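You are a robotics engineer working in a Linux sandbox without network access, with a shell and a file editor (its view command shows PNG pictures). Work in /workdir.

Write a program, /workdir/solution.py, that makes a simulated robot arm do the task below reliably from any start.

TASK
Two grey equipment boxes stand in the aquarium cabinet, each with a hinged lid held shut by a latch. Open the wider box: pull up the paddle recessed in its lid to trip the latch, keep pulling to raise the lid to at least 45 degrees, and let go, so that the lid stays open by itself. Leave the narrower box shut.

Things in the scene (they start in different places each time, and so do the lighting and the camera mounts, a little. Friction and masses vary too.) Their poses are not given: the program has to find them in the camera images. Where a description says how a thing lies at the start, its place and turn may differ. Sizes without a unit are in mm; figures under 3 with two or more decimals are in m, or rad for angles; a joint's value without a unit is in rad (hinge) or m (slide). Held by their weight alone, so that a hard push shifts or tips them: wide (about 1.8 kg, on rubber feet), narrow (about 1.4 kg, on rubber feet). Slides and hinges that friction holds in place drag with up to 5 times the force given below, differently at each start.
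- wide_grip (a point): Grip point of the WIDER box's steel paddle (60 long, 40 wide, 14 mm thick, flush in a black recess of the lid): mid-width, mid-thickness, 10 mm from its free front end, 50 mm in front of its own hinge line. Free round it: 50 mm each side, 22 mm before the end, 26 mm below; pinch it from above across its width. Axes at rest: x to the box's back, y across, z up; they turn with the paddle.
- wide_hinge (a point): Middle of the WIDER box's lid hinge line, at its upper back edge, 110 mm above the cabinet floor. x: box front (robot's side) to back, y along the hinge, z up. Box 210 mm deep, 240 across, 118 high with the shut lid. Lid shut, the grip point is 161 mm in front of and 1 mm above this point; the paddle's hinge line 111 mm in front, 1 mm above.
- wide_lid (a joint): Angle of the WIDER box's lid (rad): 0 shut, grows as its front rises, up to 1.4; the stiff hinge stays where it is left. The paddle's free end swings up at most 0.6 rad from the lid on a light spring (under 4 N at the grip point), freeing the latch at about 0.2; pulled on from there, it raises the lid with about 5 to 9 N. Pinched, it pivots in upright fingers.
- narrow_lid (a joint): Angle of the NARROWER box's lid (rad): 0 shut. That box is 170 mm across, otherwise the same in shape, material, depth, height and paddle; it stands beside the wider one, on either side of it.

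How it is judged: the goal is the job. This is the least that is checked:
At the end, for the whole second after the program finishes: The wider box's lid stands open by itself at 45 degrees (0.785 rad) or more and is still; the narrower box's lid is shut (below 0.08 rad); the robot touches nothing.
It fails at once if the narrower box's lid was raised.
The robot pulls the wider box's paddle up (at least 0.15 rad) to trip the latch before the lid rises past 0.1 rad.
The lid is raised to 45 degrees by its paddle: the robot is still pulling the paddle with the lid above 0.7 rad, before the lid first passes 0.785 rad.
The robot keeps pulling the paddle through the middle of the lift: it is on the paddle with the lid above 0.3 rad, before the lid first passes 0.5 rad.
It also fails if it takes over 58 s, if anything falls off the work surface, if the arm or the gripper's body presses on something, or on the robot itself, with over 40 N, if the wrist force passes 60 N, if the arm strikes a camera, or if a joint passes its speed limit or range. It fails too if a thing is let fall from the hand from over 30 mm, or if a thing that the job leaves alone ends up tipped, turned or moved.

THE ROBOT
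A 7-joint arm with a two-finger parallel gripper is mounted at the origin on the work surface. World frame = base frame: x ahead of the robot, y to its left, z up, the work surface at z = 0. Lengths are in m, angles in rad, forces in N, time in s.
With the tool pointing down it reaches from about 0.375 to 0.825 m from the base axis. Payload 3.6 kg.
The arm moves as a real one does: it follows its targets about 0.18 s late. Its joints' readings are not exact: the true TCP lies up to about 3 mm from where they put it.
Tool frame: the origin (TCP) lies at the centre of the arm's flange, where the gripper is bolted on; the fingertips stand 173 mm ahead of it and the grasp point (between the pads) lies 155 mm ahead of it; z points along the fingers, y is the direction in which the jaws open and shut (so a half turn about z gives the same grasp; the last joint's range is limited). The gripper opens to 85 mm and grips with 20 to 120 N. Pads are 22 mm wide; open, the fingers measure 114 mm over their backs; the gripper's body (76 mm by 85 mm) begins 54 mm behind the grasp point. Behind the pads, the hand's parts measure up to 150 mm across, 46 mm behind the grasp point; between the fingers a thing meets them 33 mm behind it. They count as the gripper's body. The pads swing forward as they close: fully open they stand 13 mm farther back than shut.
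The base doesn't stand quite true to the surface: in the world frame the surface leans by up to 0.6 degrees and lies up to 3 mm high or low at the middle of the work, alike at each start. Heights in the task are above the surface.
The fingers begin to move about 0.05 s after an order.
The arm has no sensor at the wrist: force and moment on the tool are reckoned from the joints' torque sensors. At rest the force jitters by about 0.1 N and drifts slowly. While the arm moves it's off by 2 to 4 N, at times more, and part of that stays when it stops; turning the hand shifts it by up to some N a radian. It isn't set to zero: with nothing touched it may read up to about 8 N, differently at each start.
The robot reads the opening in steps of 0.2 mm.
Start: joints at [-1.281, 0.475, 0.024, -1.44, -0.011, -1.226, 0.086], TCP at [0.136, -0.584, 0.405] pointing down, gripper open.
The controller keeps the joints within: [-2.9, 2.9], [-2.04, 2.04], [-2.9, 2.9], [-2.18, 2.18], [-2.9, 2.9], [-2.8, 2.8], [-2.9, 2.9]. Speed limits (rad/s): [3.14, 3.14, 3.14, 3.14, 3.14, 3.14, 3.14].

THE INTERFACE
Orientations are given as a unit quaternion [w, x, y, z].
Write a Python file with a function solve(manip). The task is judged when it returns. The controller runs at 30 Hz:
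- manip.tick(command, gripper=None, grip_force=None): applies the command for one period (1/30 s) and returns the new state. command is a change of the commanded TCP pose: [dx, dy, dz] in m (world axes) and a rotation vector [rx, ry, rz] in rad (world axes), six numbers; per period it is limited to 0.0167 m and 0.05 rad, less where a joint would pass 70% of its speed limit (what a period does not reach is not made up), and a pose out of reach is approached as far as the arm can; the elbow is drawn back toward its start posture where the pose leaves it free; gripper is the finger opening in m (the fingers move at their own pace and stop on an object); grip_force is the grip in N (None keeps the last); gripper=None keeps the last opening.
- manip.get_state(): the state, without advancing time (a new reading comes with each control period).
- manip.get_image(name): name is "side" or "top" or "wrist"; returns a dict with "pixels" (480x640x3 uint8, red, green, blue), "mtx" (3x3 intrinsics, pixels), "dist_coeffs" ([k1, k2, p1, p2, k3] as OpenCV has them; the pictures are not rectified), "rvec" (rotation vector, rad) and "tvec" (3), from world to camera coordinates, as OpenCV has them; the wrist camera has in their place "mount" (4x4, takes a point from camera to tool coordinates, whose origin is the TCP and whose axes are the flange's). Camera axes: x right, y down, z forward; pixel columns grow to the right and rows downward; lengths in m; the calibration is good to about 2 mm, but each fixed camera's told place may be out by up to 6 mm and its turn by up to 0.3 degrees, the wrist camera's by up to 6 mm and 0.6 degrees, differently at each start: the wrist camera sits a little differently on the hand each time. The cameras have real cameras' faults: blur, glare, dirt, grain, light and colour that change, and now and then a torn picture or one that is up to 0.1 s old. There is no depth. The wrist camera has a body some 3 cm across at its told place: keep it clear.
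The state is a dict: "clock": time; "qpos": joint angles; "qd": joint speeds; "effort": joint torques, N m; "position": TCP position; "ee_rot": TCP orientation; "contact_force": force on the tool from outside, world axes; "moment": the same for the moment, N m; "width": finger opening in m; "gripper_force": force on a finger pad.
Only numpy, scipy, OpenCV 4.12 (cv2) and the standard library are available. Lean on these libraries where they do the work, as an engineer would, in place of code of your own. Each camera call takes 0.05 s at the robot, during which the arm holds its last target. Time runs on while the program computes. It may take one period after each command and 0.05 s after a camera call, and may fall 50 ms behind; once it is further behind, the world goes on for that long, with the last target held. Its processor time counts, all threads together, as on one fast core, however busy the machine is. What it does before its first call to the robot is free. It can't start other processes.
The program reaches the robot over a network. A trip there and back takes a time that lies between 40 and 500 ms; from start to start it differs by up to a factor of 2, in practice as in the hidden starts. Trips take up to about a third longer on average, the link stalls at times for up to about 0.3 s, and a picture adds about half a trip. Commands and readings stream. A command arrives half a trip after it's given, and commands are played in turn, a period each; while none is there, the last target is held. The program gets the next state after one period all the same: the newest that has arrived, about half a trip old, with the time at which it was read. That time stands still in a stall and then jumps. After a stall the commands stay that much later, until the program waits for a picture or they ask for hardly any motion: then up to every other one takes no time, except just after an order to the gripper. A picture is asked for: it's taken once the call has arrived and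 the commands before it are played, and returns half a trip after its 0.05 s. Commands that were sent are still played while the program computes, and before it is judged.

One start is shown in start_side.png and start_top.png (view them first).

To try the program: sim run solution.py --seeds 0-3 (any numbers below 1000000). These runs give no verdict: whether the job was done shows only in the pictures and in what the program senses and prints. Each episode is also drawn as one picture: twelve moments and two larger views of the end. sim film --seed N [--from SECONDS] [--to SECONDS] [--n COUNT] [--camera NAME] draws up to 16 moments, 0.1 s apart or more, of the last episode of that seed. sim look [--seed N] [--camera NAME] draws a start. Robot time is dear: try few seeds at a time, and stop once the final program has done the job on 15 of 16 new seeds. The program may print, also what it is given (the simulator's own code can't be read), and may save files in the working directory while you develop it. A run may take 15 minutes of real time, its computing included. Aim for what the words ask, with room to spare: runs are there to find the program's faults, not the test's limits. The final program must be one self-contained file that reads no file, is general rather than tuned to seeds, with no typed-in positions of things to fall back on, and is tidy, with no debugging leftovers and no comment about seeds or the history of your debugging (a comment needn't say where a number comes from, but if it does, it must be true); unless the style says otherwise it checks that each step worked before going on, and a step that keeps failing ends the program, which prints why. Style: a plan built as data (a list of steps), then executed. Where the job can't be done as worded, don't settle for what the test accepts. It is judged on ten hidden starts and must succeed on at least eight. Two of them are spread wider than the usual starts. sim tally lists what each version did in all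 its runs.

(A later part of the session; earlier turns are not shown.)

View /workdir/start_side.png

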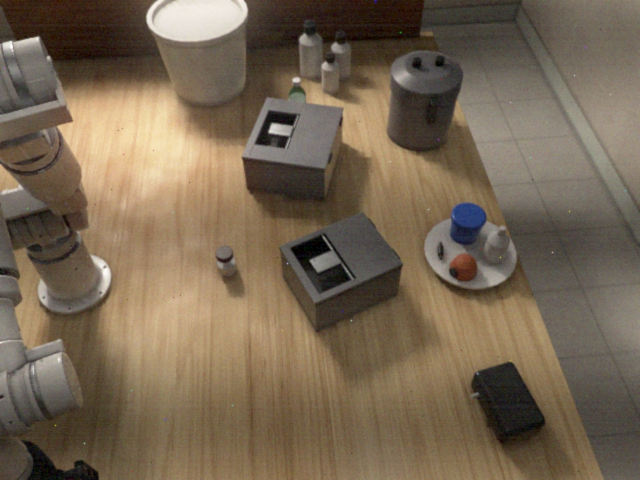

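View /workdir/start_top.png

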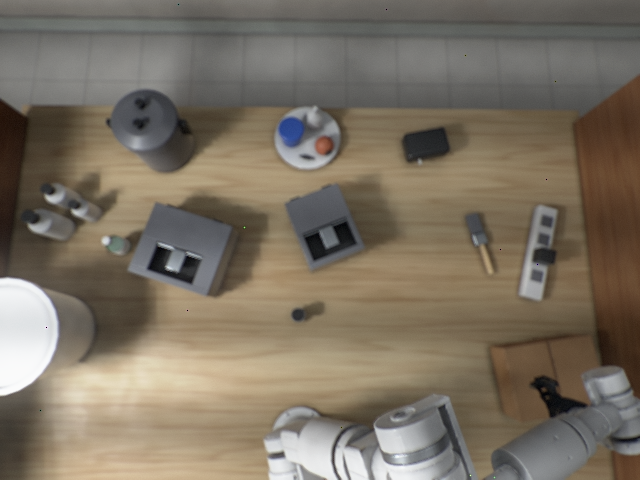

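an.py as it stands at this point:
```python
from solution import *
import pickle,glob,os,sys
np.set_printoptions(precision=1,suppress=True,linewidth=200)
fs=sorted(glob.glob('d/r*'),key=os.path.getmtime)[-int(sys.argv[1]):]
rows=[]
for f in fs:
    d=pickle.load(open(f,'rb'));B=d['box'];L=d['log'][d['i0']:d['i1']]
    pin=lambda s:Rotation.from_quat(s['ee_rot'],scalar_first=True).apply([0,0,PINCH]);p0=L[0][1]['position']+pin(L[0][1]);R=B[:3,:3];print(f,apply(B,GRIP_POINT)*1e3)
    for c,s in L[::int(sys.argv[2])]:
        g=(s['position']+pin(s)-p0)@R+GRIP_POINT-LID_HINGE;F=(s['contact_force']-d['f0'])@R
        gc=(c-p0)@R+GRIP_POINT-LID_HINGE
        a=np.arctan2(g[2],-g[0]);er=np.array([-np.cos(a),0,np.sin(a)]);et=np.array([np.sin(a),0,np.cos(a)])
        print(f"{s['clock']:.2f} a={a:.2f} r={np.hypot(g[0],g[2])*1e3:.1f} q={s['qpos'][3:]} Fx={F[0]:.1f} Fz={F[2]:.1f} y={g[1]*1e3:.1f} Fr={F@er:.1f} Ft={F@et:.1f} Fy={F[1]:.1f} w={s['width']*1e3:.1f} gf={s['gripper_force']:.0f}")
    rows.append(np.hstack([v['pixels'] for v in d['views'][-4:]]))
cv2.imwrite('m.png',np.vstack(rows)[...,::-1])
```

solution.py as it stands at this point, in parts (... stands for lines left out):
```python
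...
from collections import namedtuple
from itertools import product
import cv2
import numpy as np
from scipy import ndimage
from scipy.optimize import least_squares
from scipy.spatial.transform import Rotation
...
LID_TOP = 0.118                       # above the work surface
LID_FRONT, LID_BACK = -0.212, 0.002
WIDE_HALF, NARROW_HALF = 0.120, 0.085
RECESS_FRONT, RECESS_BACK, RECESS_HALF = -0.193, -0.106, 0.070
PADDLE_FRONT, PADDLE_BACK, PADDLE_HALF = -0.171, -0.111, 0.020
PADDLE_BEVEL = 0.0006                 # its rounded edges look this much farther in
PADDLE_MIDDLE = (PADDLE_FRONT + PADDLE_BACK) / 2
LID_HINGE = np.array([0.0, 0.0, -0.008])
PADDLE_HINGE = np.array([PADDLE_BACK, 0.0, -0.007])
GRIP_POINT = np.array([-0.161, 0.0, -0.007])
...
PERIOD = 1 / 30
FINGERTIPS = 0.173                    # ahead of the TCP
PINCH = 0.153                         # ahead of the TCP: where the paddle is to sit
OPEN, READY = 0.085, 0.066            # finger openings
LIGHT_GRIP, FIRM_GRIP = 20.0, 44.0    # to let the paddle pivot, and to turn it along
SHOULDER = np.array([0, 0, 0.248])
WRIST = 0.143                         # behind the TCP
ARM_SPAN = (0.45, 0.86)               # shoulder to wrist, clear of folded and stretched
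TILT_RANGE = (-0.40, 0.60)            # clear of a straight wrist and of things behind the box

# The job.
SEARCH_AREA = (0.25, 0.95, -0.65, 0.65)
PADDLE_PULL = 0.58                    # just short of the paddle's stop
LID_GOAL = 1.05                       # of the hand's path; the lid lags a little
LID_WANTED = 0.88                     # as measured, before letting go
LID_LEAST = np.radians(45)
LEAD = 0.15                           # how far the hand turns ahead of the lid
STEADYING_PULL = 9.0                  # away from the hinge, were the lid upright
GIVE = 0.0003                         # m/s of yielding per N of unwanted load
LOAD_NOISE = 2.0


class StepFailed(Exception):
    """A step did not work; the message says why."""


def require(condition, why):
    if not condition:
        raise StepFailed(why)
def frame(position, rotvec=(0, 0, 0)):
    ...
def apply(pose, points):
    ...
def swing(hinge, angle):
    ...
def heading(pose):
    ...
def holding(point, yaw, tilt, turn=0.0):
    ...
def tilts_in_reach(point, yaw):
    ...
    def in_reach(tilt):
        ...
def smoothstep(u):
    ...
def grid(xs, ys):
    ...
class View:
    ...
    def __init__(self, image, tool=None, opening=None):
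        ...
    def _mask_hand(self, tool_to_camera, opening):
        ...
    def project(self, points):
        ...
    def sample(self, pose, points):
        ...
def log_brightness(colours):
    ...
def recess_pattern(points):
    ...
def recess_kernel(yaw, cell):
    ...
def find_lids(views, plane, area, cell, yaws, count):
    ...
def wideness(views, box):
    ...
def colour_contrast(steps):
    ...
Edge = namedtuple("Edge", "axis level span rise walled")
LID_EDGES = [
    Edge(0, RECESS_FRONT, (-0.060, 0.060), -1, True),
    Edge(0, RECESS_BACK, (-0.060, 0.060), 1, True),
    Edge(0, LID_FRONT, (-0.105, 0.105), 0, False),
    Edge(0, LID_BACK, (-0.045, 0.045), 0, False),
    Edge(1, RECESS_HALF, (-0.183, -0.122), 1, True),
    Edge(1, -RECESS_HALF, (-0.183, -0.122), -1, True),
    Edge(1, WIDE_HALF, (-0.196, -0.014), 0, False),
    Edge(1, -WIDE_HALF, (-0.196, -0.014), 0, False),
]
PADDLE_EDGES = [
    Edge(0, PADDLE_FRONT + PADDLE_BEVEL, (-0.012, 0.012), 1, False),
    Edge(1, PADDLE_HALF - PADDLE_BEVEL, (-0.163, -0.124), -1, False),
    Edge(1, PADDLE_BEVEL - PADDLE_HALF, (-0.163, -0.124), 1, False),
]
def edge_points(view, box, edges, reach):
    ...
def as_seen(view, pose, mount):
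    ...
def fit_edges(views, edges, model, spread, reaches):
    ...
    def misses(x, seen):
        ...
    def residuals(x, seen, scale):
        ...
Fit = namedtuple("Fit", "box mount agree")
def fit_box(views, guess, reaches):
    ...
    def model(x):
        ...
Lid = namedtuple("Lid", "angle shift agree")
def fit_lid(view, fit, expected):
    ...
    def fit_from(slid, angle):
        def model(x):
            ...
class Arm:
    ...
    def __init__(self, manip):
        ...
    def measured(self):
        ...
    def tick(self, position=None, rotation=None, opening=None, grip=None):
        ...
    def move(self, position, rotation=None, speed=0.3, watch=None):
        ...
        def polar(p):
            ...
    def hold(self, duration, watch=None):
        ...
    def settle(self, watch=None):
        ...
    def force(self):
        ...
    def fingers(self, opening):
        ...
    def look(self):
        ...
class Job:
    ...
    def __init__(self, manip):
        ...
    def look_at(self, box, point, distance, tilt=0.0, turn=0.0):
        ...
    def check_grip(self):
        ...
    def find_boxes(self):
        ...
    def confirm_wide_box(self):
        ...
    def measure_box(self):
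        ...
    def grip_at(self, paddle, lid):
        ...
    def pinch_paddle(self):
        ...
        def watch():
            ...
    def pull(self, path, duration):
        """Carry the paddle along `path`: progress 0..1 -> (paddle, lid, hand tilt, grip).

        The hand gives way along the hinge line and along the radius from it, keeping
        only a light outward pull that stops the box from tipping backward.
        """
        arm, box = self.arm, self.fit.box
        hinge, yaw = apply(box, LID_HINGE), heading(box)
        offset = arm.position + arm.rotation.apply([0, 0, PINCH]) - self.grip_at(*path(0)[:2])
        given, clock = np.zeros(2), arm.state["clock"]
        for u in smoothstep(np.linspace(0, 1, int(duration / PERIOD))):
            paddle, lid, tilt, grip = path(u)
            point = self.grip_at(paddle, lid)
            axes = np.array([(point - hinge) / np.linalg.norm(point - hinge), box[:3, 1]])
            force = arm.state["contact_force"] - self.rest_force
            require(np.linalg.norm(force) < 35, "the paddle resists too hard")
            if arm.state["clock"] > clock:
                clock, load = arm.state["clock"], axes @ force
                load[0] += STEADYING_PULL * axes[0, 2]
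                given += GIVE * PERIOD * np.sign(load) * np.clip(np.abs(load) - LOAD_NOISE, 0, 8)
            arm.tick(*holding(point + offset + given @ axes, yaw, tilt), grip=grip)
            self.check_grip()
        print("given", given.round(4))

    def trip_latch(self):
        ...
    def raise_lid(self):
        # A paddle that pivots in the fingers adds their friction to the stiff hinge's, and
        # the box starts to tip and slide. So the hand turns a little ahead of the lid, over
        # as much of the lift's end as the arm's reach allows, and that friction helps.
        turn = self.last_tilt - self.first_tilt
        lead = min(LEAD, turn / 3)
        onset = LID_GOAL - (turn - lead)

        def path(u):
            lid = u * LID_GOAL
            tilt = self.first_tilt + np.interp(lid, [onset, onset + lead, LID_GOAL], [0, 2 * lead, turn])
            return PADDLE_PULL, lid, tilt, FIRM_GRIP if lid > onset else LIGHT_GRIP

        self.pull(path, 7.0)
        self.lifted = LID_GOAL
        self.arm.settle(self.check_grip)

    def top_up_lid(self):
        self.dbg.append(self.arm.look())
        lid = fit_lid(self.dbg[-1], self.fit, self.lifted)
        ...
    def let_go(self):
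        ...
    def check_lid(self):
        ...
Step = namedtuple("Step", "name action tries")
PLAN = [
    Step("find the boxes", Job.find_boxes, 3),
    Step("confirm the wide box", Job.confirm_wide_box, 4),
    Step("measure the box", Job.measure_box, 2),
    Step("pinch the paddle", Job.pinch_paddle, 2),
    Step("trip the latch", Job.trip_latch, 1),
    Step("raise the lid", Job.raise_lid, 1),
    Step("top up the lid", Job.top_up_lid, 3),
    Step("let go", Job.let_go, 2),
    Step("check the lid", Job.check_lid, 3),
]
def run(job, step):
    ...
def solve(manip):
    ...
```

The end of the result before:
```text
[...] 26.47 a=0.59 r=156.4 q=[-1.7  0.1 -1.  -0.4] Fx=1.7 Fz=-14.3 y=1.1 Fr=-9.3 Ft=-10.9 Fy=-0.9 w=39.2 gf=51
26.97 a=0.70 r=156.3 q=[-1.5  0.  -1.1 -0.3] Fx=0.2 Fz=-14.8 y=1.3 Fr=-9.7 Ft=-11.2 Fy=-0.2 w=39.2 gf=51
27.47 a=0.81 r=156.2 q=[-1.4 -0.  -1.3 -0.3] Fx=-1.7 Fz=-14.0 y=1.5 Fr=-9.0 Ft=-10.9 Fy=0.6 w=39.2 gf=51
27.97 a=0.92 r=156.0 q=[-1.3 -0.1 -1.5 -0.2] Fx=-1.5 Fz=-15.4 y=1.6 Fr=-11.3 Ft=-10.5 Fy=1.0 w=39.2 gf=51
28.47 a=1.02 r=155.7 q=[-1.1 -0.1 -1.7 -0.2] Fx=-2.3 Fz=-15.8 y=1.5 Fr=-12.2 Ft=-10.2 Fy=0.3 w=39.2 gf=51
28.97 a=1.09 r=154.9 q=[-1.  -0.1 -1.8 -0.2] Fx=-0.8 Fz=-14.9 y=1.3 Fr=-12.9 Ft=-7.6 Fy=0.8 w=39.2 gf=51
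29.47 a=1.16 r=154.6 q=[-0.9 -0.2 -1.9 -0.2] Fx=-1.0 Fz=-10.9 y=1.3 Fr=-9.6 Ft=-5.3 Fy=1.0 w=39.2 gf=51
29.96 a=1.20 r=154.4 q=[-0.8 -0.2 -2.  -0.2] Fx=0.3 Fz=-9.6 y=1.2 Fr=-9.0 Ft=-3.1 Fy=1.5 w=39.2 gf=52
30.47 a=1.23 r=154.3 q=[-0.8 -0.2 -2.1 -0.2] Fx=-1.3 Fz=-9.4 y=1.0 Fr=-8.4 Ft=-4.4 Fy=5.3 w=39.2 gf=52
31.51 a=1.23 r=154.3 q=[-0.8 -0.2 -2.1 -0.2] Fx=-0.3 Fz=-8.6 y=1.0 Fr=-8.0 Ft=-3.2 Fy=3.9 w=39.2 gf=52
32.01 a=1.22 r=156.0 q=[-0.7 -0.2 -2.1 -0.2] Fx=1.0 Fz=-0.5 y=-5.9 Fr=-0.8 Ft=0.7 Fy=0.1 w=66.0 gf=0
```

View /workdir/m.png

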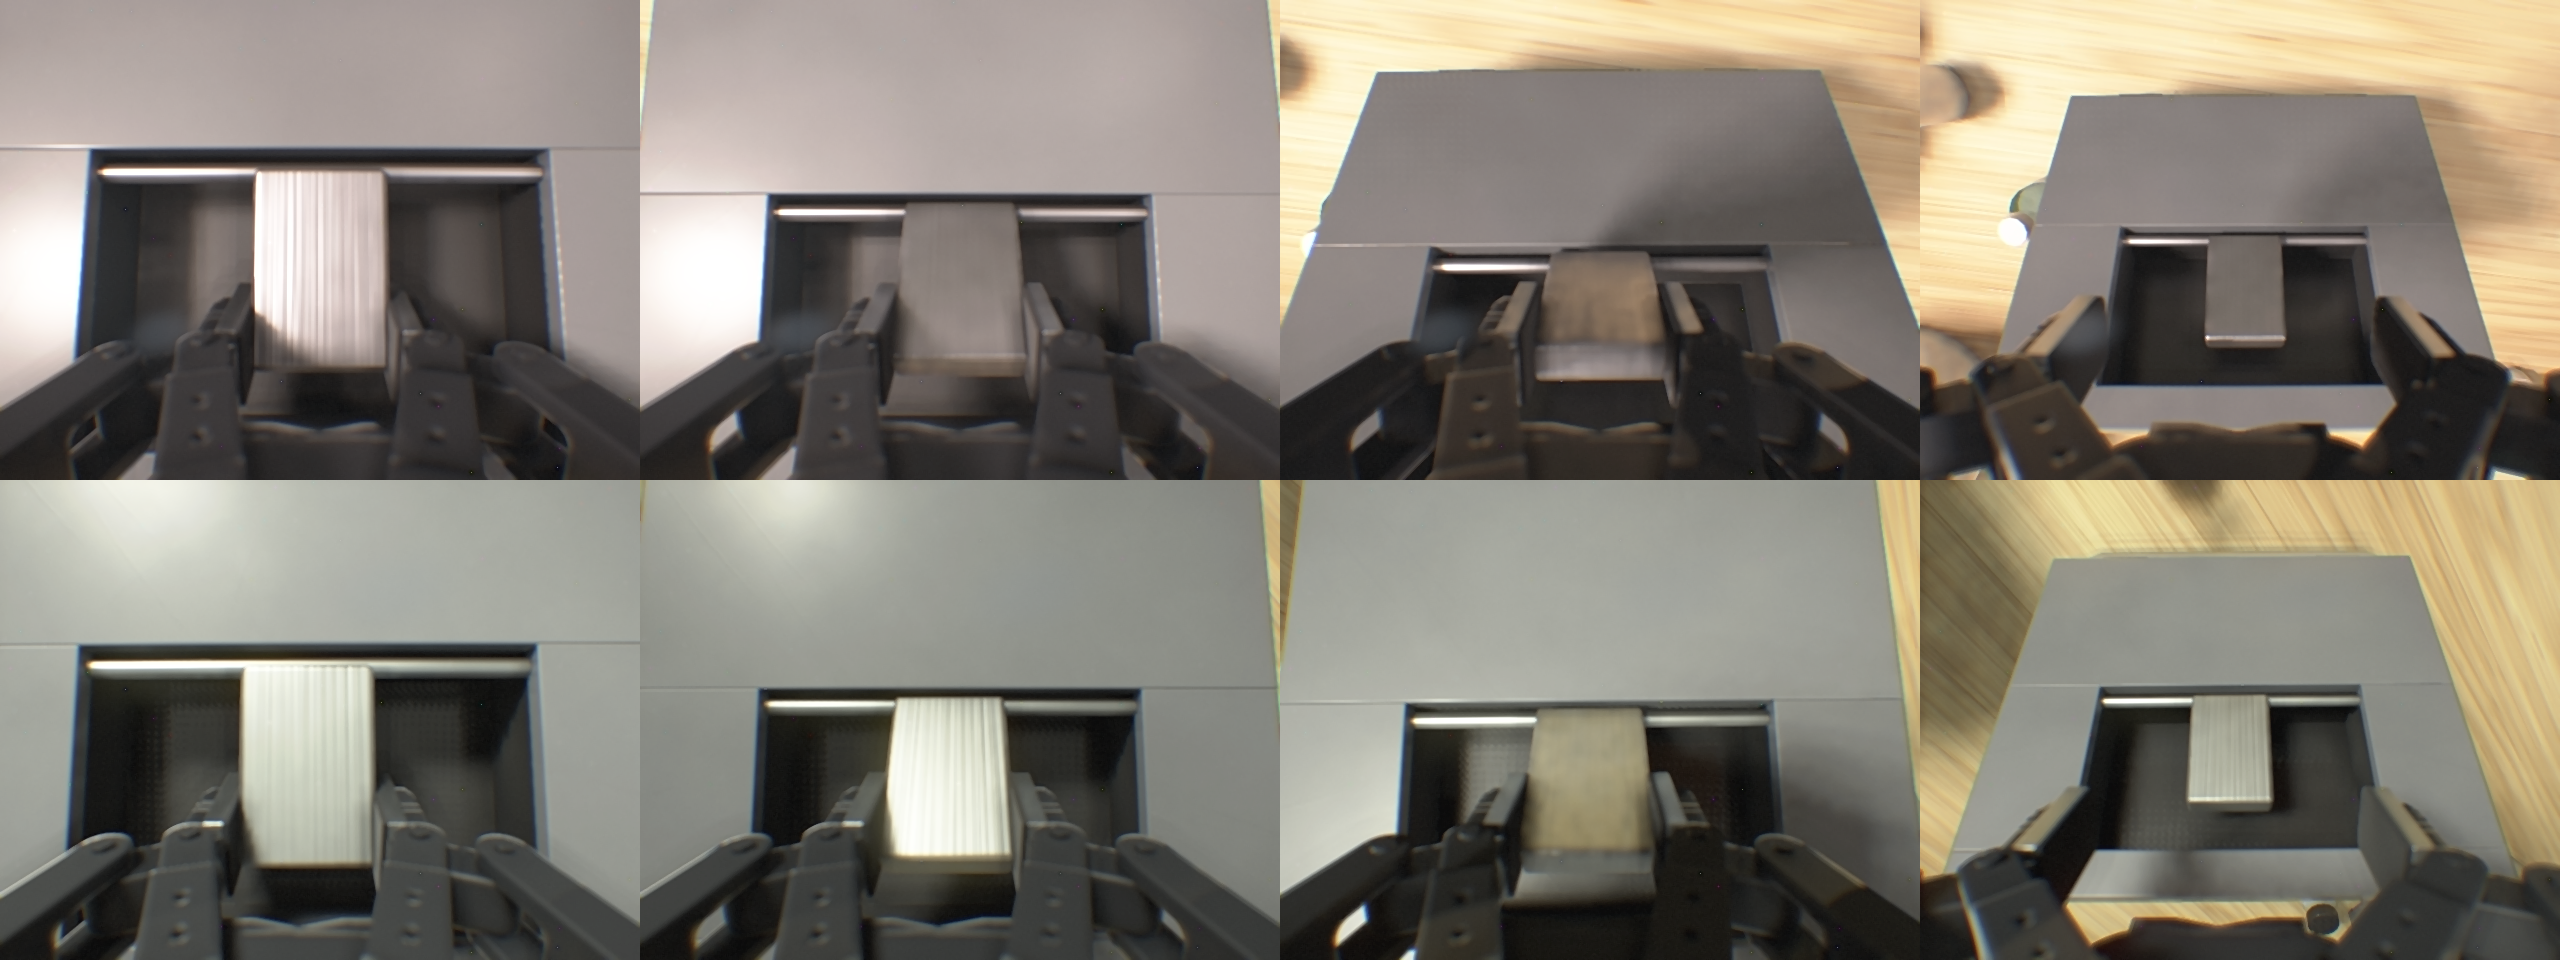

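```bash
cd /workdir; python3 - <<'E'
s=open('solution.py').read()
def sub(a,b,new):
    global s
    i=s.index(a);j=s.index(b,i);s=s[:i]+new+s[j:]
def rep(a,b):
    global s
    assert a in s,a
    s=s.replace(a,b)
sub("STEADYING_PULL =","class StepFailed",'''STEADYING_PULL = 9.0                  # least pull away from the hinge, were the lid upright
LIFTING_PULL = 15.0                   # most: much more would lift the box
SIDE_LOAD = 3.0                       # most along the hinge line
GIVE = 0.0003                         # m/s of yielding per N beyond those loads


''')
rep("LID_WANTED = 0.88","LID_WANTED = 0.92")
rep("LID_GOAL = 1.05 ","LID_GOAL = 1.08 ")
sub("                load[0] +=","            arm.tick(*holding(point + offset",'''                wanted = np.clip(load, [-LIFTING_PULL, -SIDE_LOAD],
                                 [-STEADYING_PULL * axes[0, 2], SIDE_LOAD])
                given += GIVE * PERIOD * np.clip(load - wanted, -8, 8)
''')
rep("        self.pull(path, 7.0)\n","        self.pull(path, 8.0)\n        self.pull(lambda u: path(1), 1.5)       # keep the pull while the box settles flat\n")
rep("""        offset = arm.position""","""        offset = arm.position""")
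open('solution.py','w').write(s)
E
sim run solution.py --seeds 41-41; python3 an.py 1 15; sim run solution.py --seeds 39-39; python3 an.py 1 15; python3 an.py 2 15 >/dev/null
```

View /workdir/m.png

```text
seed 41: ran (38.68 s, 1.07 s of it while the program computed)
  peaks (forces smoothed over 0.04 s; joint_speed as a share of its limit): {'wrist_N': 16.26, 'joint_speed': 0.42}
  printed:
    find the boxes 0.0
    confirm the wide box 6.7583
    FIT [45, 46, 33] [0.5373 0.3654 0.116 ] 0.144 [-0.0004  0.0028  0.0056]
    measure the box 16.0167
    err [-0.1  0.1 -0.2] [ 0.95  0.63 -0.26 -1.76 -0.17 -0.45  0.76] -0.4 0.15102040816326523
    pinch the paddle 20.525
    given [ 0.001  -0.0001]
    trip the latch 23.7417
    given [ 0.0024 -0.0001]
    given [ 0.0004 -0.0009]
    raise the lid 33.45
    held Lid(angle=np.float64(1.0090514753183881), shift=np.float64(0.0031702089567448165), agree=25)
    top up the lid 33.9583
    let go 36.5167
    Lid(angle=np.float64(1.008595743205654), shift=np.float64(0.002534495643450213), agree=34)
    The lid stands open at 58 degrees; the box has moved 3 mm.
    check the lid 36.9833
seed 41 drawn, picture: /workdir/pics/film_16_41.png
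1 run
d/r33340.pkl [537.3 365.4 116. ]
20.55 a=0.01 r=161.0 q=[-1.8 -0.2 -0.5  0.8] Fx=-1.5 Fz=3.9 y=0.0 Fr=1.5 Ft=3.9 Fy=-1.2 w=39.5 gf=27
21.32 a=0.01 r=161.0 q=[-1.8 -0.2 -0.5  0.8] Fx=-2.5 Fz=5.6 y=0.1 Fr=2.6 Ft=5.6 Fy=-2.5 w=39.5 gf=27
21.82 a=0.01 r=161.2 q=[-1.8 -0.2 -0.5  0.7] Fx=5.8 Fz=-6.0 y=0.0 Fr=-5.9 Ft=-5.9 Fy=0.2 w=39.5 gf=26
22.33 a=0.09 r=161.0 q=[-1.7 -0.2 -0.5  0.7] Fx=1.8 Fz=-10.5 y=0.1 Fr=-2.7 Ft=-10.3 Fy=-3.8 w=39.5 gf=25
22.82 a=0.15 r=158.6 q=[-1.7 -0.2 -0.5  0.7] Fx=-3.5 Fz=-9.4 y=0.3 Fr=2.1 Ft=-9.8 Fy=-2.6 w=39.5 gf=25
23.32 a=0.18 r=156.5 q=[-1.7 -0.2 -0.5  0.7] Fx=-4.4 Fz=-8.6 y=0.4 Fr=2.8 Ft=-9.2 Fy=-1.5 w=39.5 gf=25
24.11 a=0.18 r=156.4 q=[-1.7 -0.2 -0.5  0.7] Fx=-2.8 Fz=-10.1 y=0.4 Fr=0.9 Ft=-10.4 Fy=-1.1 w=39.5 gf=25
24.61 a=0.20 r=156.4 q=[-1.7 -0.2 -0.5  0.7] Fx=1.2 Fz=-13.2 y=0.3 Fr=-3.8 Ft=-12.7 Fy=1.7 w=39.5 gf=24
25.11 a=0.23 r=156.9 q=[-1.7 -0.2 -0.5  0.7] Fx=0.4 Fz=-12.1 y=0.3 Fr=-3.1 Ft=-11.7 Fy=1.5 w=39.5 gf=24
25.61 a=0.28 r=156.8 q=[-1.7 -0.2 -0.6  0.7] Fx=2.6 Fz=-12.3 y=0.3 Fr=-6.0 Ft=-11.1 Fy=1.3 w=39.5 gf=24
26.11 a=0.35 r=156.9 q=[-1.7 -0.2 -0.6  0.7] Fx=-1.8 Fz=-13.0 y=0.3 Fr=-2.8 Ft=-12.8 Fy=1.0 w=39.5 gf=23
26.61 a=0.43 r=156.9 q=[-1.7 -0.2 -0.6  0.7] Fx=-0.2 Fz=-12.4 y=0.3 Fr=-5.0 Ft=-11.3 Fy=-0.4 w=39.5 gf=23
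27.12 a=0.53 r=156.9 q=[-1.6 -0.2 -0.6  0.7] Fx=-1.8 Fz=-10.9 y=0.4 Fr=-3.9 Ft=-10.3 Fy=-0.9 w=39.5 gf=23
27.61 a=0.62 r=156.9 q=[-1.6 -0.2 -0.7  0.7] Fx=-2.1 Fz=-12.0 y=0.7 Fr=-5.2 Ft=-11.0 Fy=-2.0 w=39.5 gf=22
28.12 a=0.72 r=157.1 q=[-1.6 -0.2 -0.7  0.7] Fx=-3.2 Fz=-12.2 y=1.2 Fr=-5.7 Ft=-11.3 Fy=0.2 w=39.5 gf=22
28.62 a=0.83 r=158.3 q=[-1.5 -0.2 -0.8  0.7] Fx=-3.1 Fz=-15.2 y=0.6 Fr=-9.2 Ft=-12.5 Fy=1.8 w=39.0 gf=50
29.11 a=0.94 r=157.4 q=[-1.4 -0.1 -1.   0.6] Fx=0.6 Fz=-16.3 y=-0.6 Fr=-13.4 Ft=-9.2 Fy=1.2 w=39.0 gf=50
29.61 a=1.03 r=157.0 q=[-1.1 -0.1 -1.2  0.5] Fx=0.4 Fz=-13.8 y=-1.5 Fr=-12.1 Ft=-6.7 Fy=-0.2 w=39.0 gf=50
30.11 a=1.12 r=157.3 q=[-1.  -0.1 -1.4  0.5] Fx=-1.9 Fz=-12.5 y=-1.3 Fr=-10.4 Ft=-7.1 Fy=0.5 w=39.0 gf=50
30.61 a=1.17 r=157.0 q=[-0.8 -0.1 -1.6  0.5] Fx=-2.8 Fz=-3.9 y=-1.2 Fr=-2.5 Ft=-4.0 Fy=2.1 w=39.0 gf=51
31.12 a=1.22 r=156.9 q=[-0.7 -0.1 -1.7  0.5] Fx=-3.9 Fz=-2.1 y=-0.9 Fr=-0.6 Ft=-4.3 Fy=-3.0 w=39.0 gf=51
31.61 a=1.25 r=157.4 q=[-0.6 -0.1 -1.7  0.5] Fx=-3.9 Fz=-7.9 y=-0.6 Fr=-6.3 Ft=-6.2 Fy=-3.2 w=39.0 gf=51
32.11 a=1.26 r=157.7 q=[-0.6 -0.1 -1.8  0.5] Fx=-2.4 Fz=-9.7 y=0.2 Fr=-8.5 Ft=-5.3 Fy=-4.6 w=39.0 gf=50
32.61 a=1.26 r=157.7 q=[-0.6 -0.1 -1.8  0.5] Fx=-2.6 Fz=-10.3 y=0.1 Fr=-9.0 Ft=-5.6 Fy=-4.9 w=39.0 gf=50
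33.12 a=1.26 r=157.4 q=[-0.6 -0.1 -1.8  0.5] Fx=-1.2 Fz=-5.0 y=-0.3 Fr=-4.4 Ft=-2.7 Fy=-4.2 w=39.0 gf=51
33.61 a=1.26 r=157.7 q=[-0.6 -0.1 -1.8  0.5] Fx=1.2 Fz=-11.8 y=-0.3 Fr=-11.6 Ft=-2.5 Fy=-2.6 w=39.0 gf=50
34.64 a=1.26 r=161.7 q=[-0.6 -0.1 -1.8  0.5] Fx=-1.3 Fz=-2.4 y=-1.0 Fr=-1.9 Ft=-2.0 Fy=-0.5 w=65.9 gf=0
seed 39: ran (36.44 s, 1.05 s of it while the program computed)
  peaks (forces smoothed over 0.04 s; joint_speed as a share of its limit): {'wrist_N': 16.6, 'joint_speed': 0.36}
  printed:
    find the boxes 0.0
    confirm the wide box 4.7583
    FIT [44, 45, 33] [ 0.4573 -0.2919  0.1126] 0.015 [-0.0037  0.0027  0.0026]
    measure the box 13.1
    err [-0.  0. -0.] [-0.65  0.42  0.03 -1.98  0.5  -0.47 -1.06] -0.4 0.6
    pinch the paddle 17.525
    given [ 0.0007 -0.    ]
    trip the latch 20.9833
    given [0.0017 0.0001]
    given [-0.  0.]
    raise the lid 30.6833
    held Lid(angle=np.float64(1.0763949483983406), shift=np.float64(0.006708991945608847), agree=16)
    top up the lid 31.1917
    let go 34.1833
    Lid(angle=np.float64(1.0797283217151796), shift=np.float64(0.005522656403909382), agree=36)
    The lid stands open at 62 degrees; the box has moved 6 mm.
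    check the lid 34.725
seed 39 drawn, picture: /workdir/pics/film_17_39.png
1 run
d/r498762.pkl [ 457.3 -291.9  112.6]
17.56 a=0.01 r=161.0 q=[-2.   0.5 -0.5 -1.1] Fx=-1.3 Fz=2.3 y=0.0 Fr=1.4 Ft=2.3 Fy=2.1 w=39.5 gf=28
18.37 a=0.01 r=161.0 q=[-2.   0.5 -0.5 -1.1] Fx=0.1 Fz=5.6 y=0.0 Fr=-0.1 Ft=5.6 Fy=1.7 w=39.5 gf=28
18.87 a=0.02 r=161.6 q=[-2.   0.5 -0.5 -1. ] Fx=5.1 Fz=-9.1 y=0.5 Fr=-5.3 Ft=-9.0 Fy=-2.2 w=39.5 gf=26
19.37 a=0.08 r=161.5 q=[-2.   0.5 -0.5 -1. ] Fx=-0.8 Fz=-6.5 y=1.1 Fr=0.2 Ft=-6.5 Fy=-0.0 w=39.5 gf=26
19.86 a=0.15 r=157.7 q=[-2.   0.5 -0.5 -1. ] Fx=-3.1 Fz=-10.1 y=0.6 Fr=1.5 Ft=-10.4 Fy=1.1 w=39.5 gf=26
20.36 a=0.18 r=155.9 q=[-1.9  0.5 -0.5 -1. ] Fx=-3.2 Fz=-8.5 y=0.5 Fr=1.6 Ft=-9.0 Fy=2.1 w=39.5 gf=25
21.18 a=0.19 r=155.7 q=[-1.9  0.5 -0.5 -1. ] Fx=-3.4 Fz=-8.5 y=0.5 Fr=1.7 Ft=-9.0 Fy=2.1 w=39.5 gf=25
21.68 a=0.19 r=155.4 q=[-1.9  0.4 -0.5 -1. ] Fx=0.4 Fz=-10.2 y=0.6 Fr=-2.3 Ft=-9.9 Fy=-0.5 w=39.5 gf=25
22.18 a=0.22 r=156.5 q=[-1.9  0.4 -0.5 -1. ] Fx=1.1 Fz=-10.6 y=0.9 Fr=-3.4 Ft=-10.1 Fy=-0.9 w=39.5 gf=25
22.68 a=0.26 r=156.5 q=[-1.9  0.4 -0.6 -1. ] Fx=2.6 Fz=-12.5 y=0.9 Fr=-5.7 Ft=-11.4 Fy=1.4 w=39.5 gf=24
23.18 a=0.32 r=156.7 q=[-1.9  0.4 -0.6 -0.9] Fx=0.9 Fz=-14.3 y=0.8 Fr=-5.4 Ft=-13.2 Fy=2.5 w=39.5 gf=24
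23.68 a=0.40 r=157.0 q=[-1.9  0.4 -0.6 -0.9] Fx=-0.4 Fz=-10.9 y=0.3 Fr=-3.9 Ft=-10.2 Fy=3.5 w=39.2 gf=51
24.18 a=0.52 r=156.9 q=[-1.8  0.2 -0.8 -0.7] Fx=1.1 Fz=-13.8 y=0.6 Fr=-7.8 Ft=-11.5 Fy=-0.6 w=39.2 gf=51
24.68 a=0.62 r=156.7 q=[-1.6  0.1 -1.  -0.5] Fx=2.0 Fz=-12.3 y=0.6 Fr=-8.8 Ft=-8.8 Fy=1.6 w=39.2 gf=51
25.18 a=0.69 r=156.9 q=[-1.5  0.  -1.1 -0.5] Fx=-0.2 Fz=-4.9 y=-0.1 Fr=-3.0 Ft=-3.9 Fy=1.2 w=39.2 gf=52
25.68 a=0.79 r=156.8 q=[-1.4 -0.  -1.3 -0.4] Fx=-0.1 Fz=-3.9 y=-0.0 Fr=-2.7 Ft=-2.8 Fy=2.9 w=39.2 gf=52
26.18 a=0.89 r=156.8 q=[-1.3 -0.1 -1.4 -0.4] Fx=0.5 Fz=-8.2 y=0.1 Fr=-6.7 Ft=-4.7 Fy=0.9 w=39.2 gf=51
26.59 a=0.97 r=157.2 q=[-1.2 -0.1 -1.6 -0.4] Fx=1.7 Fz=-12.1 y=0.5 Fr=-11.0 Ft=-5.5 Fy=0.1 w=39.2 gf=51
27.18 a=1.04 r=157.6 q=[-1.1 -0.1 -1.7 -0.3] Fx=-1.1 Fz=-15.8 y=0.7 Fr=-13.1 Ft=-8.9 Fy=-1.3 w=39.2 gf=51
27.68 a=1.12 r=157.4 q=[-1.  -0.2 -1.8 -0.3] Fx=-0.2 Fz=-13.6 y=0.6 Fr=-12.1 Ft=-6.1 Fy=1.4 w=39.2 gf=51
28.18 a=1.18 r=157.4 q=[-0.9 -0.2 -1.9 -0.3] Fx=-0.6 Fz=-13.2 y=0.5 Fr=-12.0 Ft=-5.5 Fy=-0.1 w=39.2 gf=51
28.68 a=1.23 r=157.5 q=[-0.8 -0.2 -2.  -0.3] Fx=0.2 Fz=-17.0 y=0.5 Fr=-16.1 Ft=-5.5 Fy=2.3 w=39.2 gf=51
29.18 a=1.26 r=157.5 q=[-0.8 -0.3 -2.  -0.3] Fx=-0.9 Fz=-15.2 y=0.5 Fr=-14.1 Ft=-5.6 Fy=0.7 w=39.2 gf=51
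29.68 a=1.26 r=157.6 q=[-0.8 -0.3 -2.  -0.3] Fx=0.4 Fz=-14.6 y=0.5 Fr=-14.0 Ft=-4.1 Fy=-0.7 w=39.2 gf=51
30.18 a=1.26 r=157.6 q=[-0.8 -0.3 -2.  -0.3] Fx=-0.0 Fz=-14.3 y=0.5 Fr=-13.6 Ft=-4.4 Fy=-0.7 w=39.2 gf=51
30.68 a=1.26 r=157.5 q=[-0.8 -0.3 -2.  -0.3] Fx=0.3 Fz=-14.0 y=0.5 Fr=-13.5 Ft=-4.0 Fy=-0.7 w=39.2 gf=51
31.68 a=1.26 r=160.5 q=[-0.8 -0.3 -2.  -0.3] Fx=-2.2 Fz=3.0 y=-0.5 Fr=3.5 Ft=-1.2 Fy=0.4 w=48.6 gf=0
```

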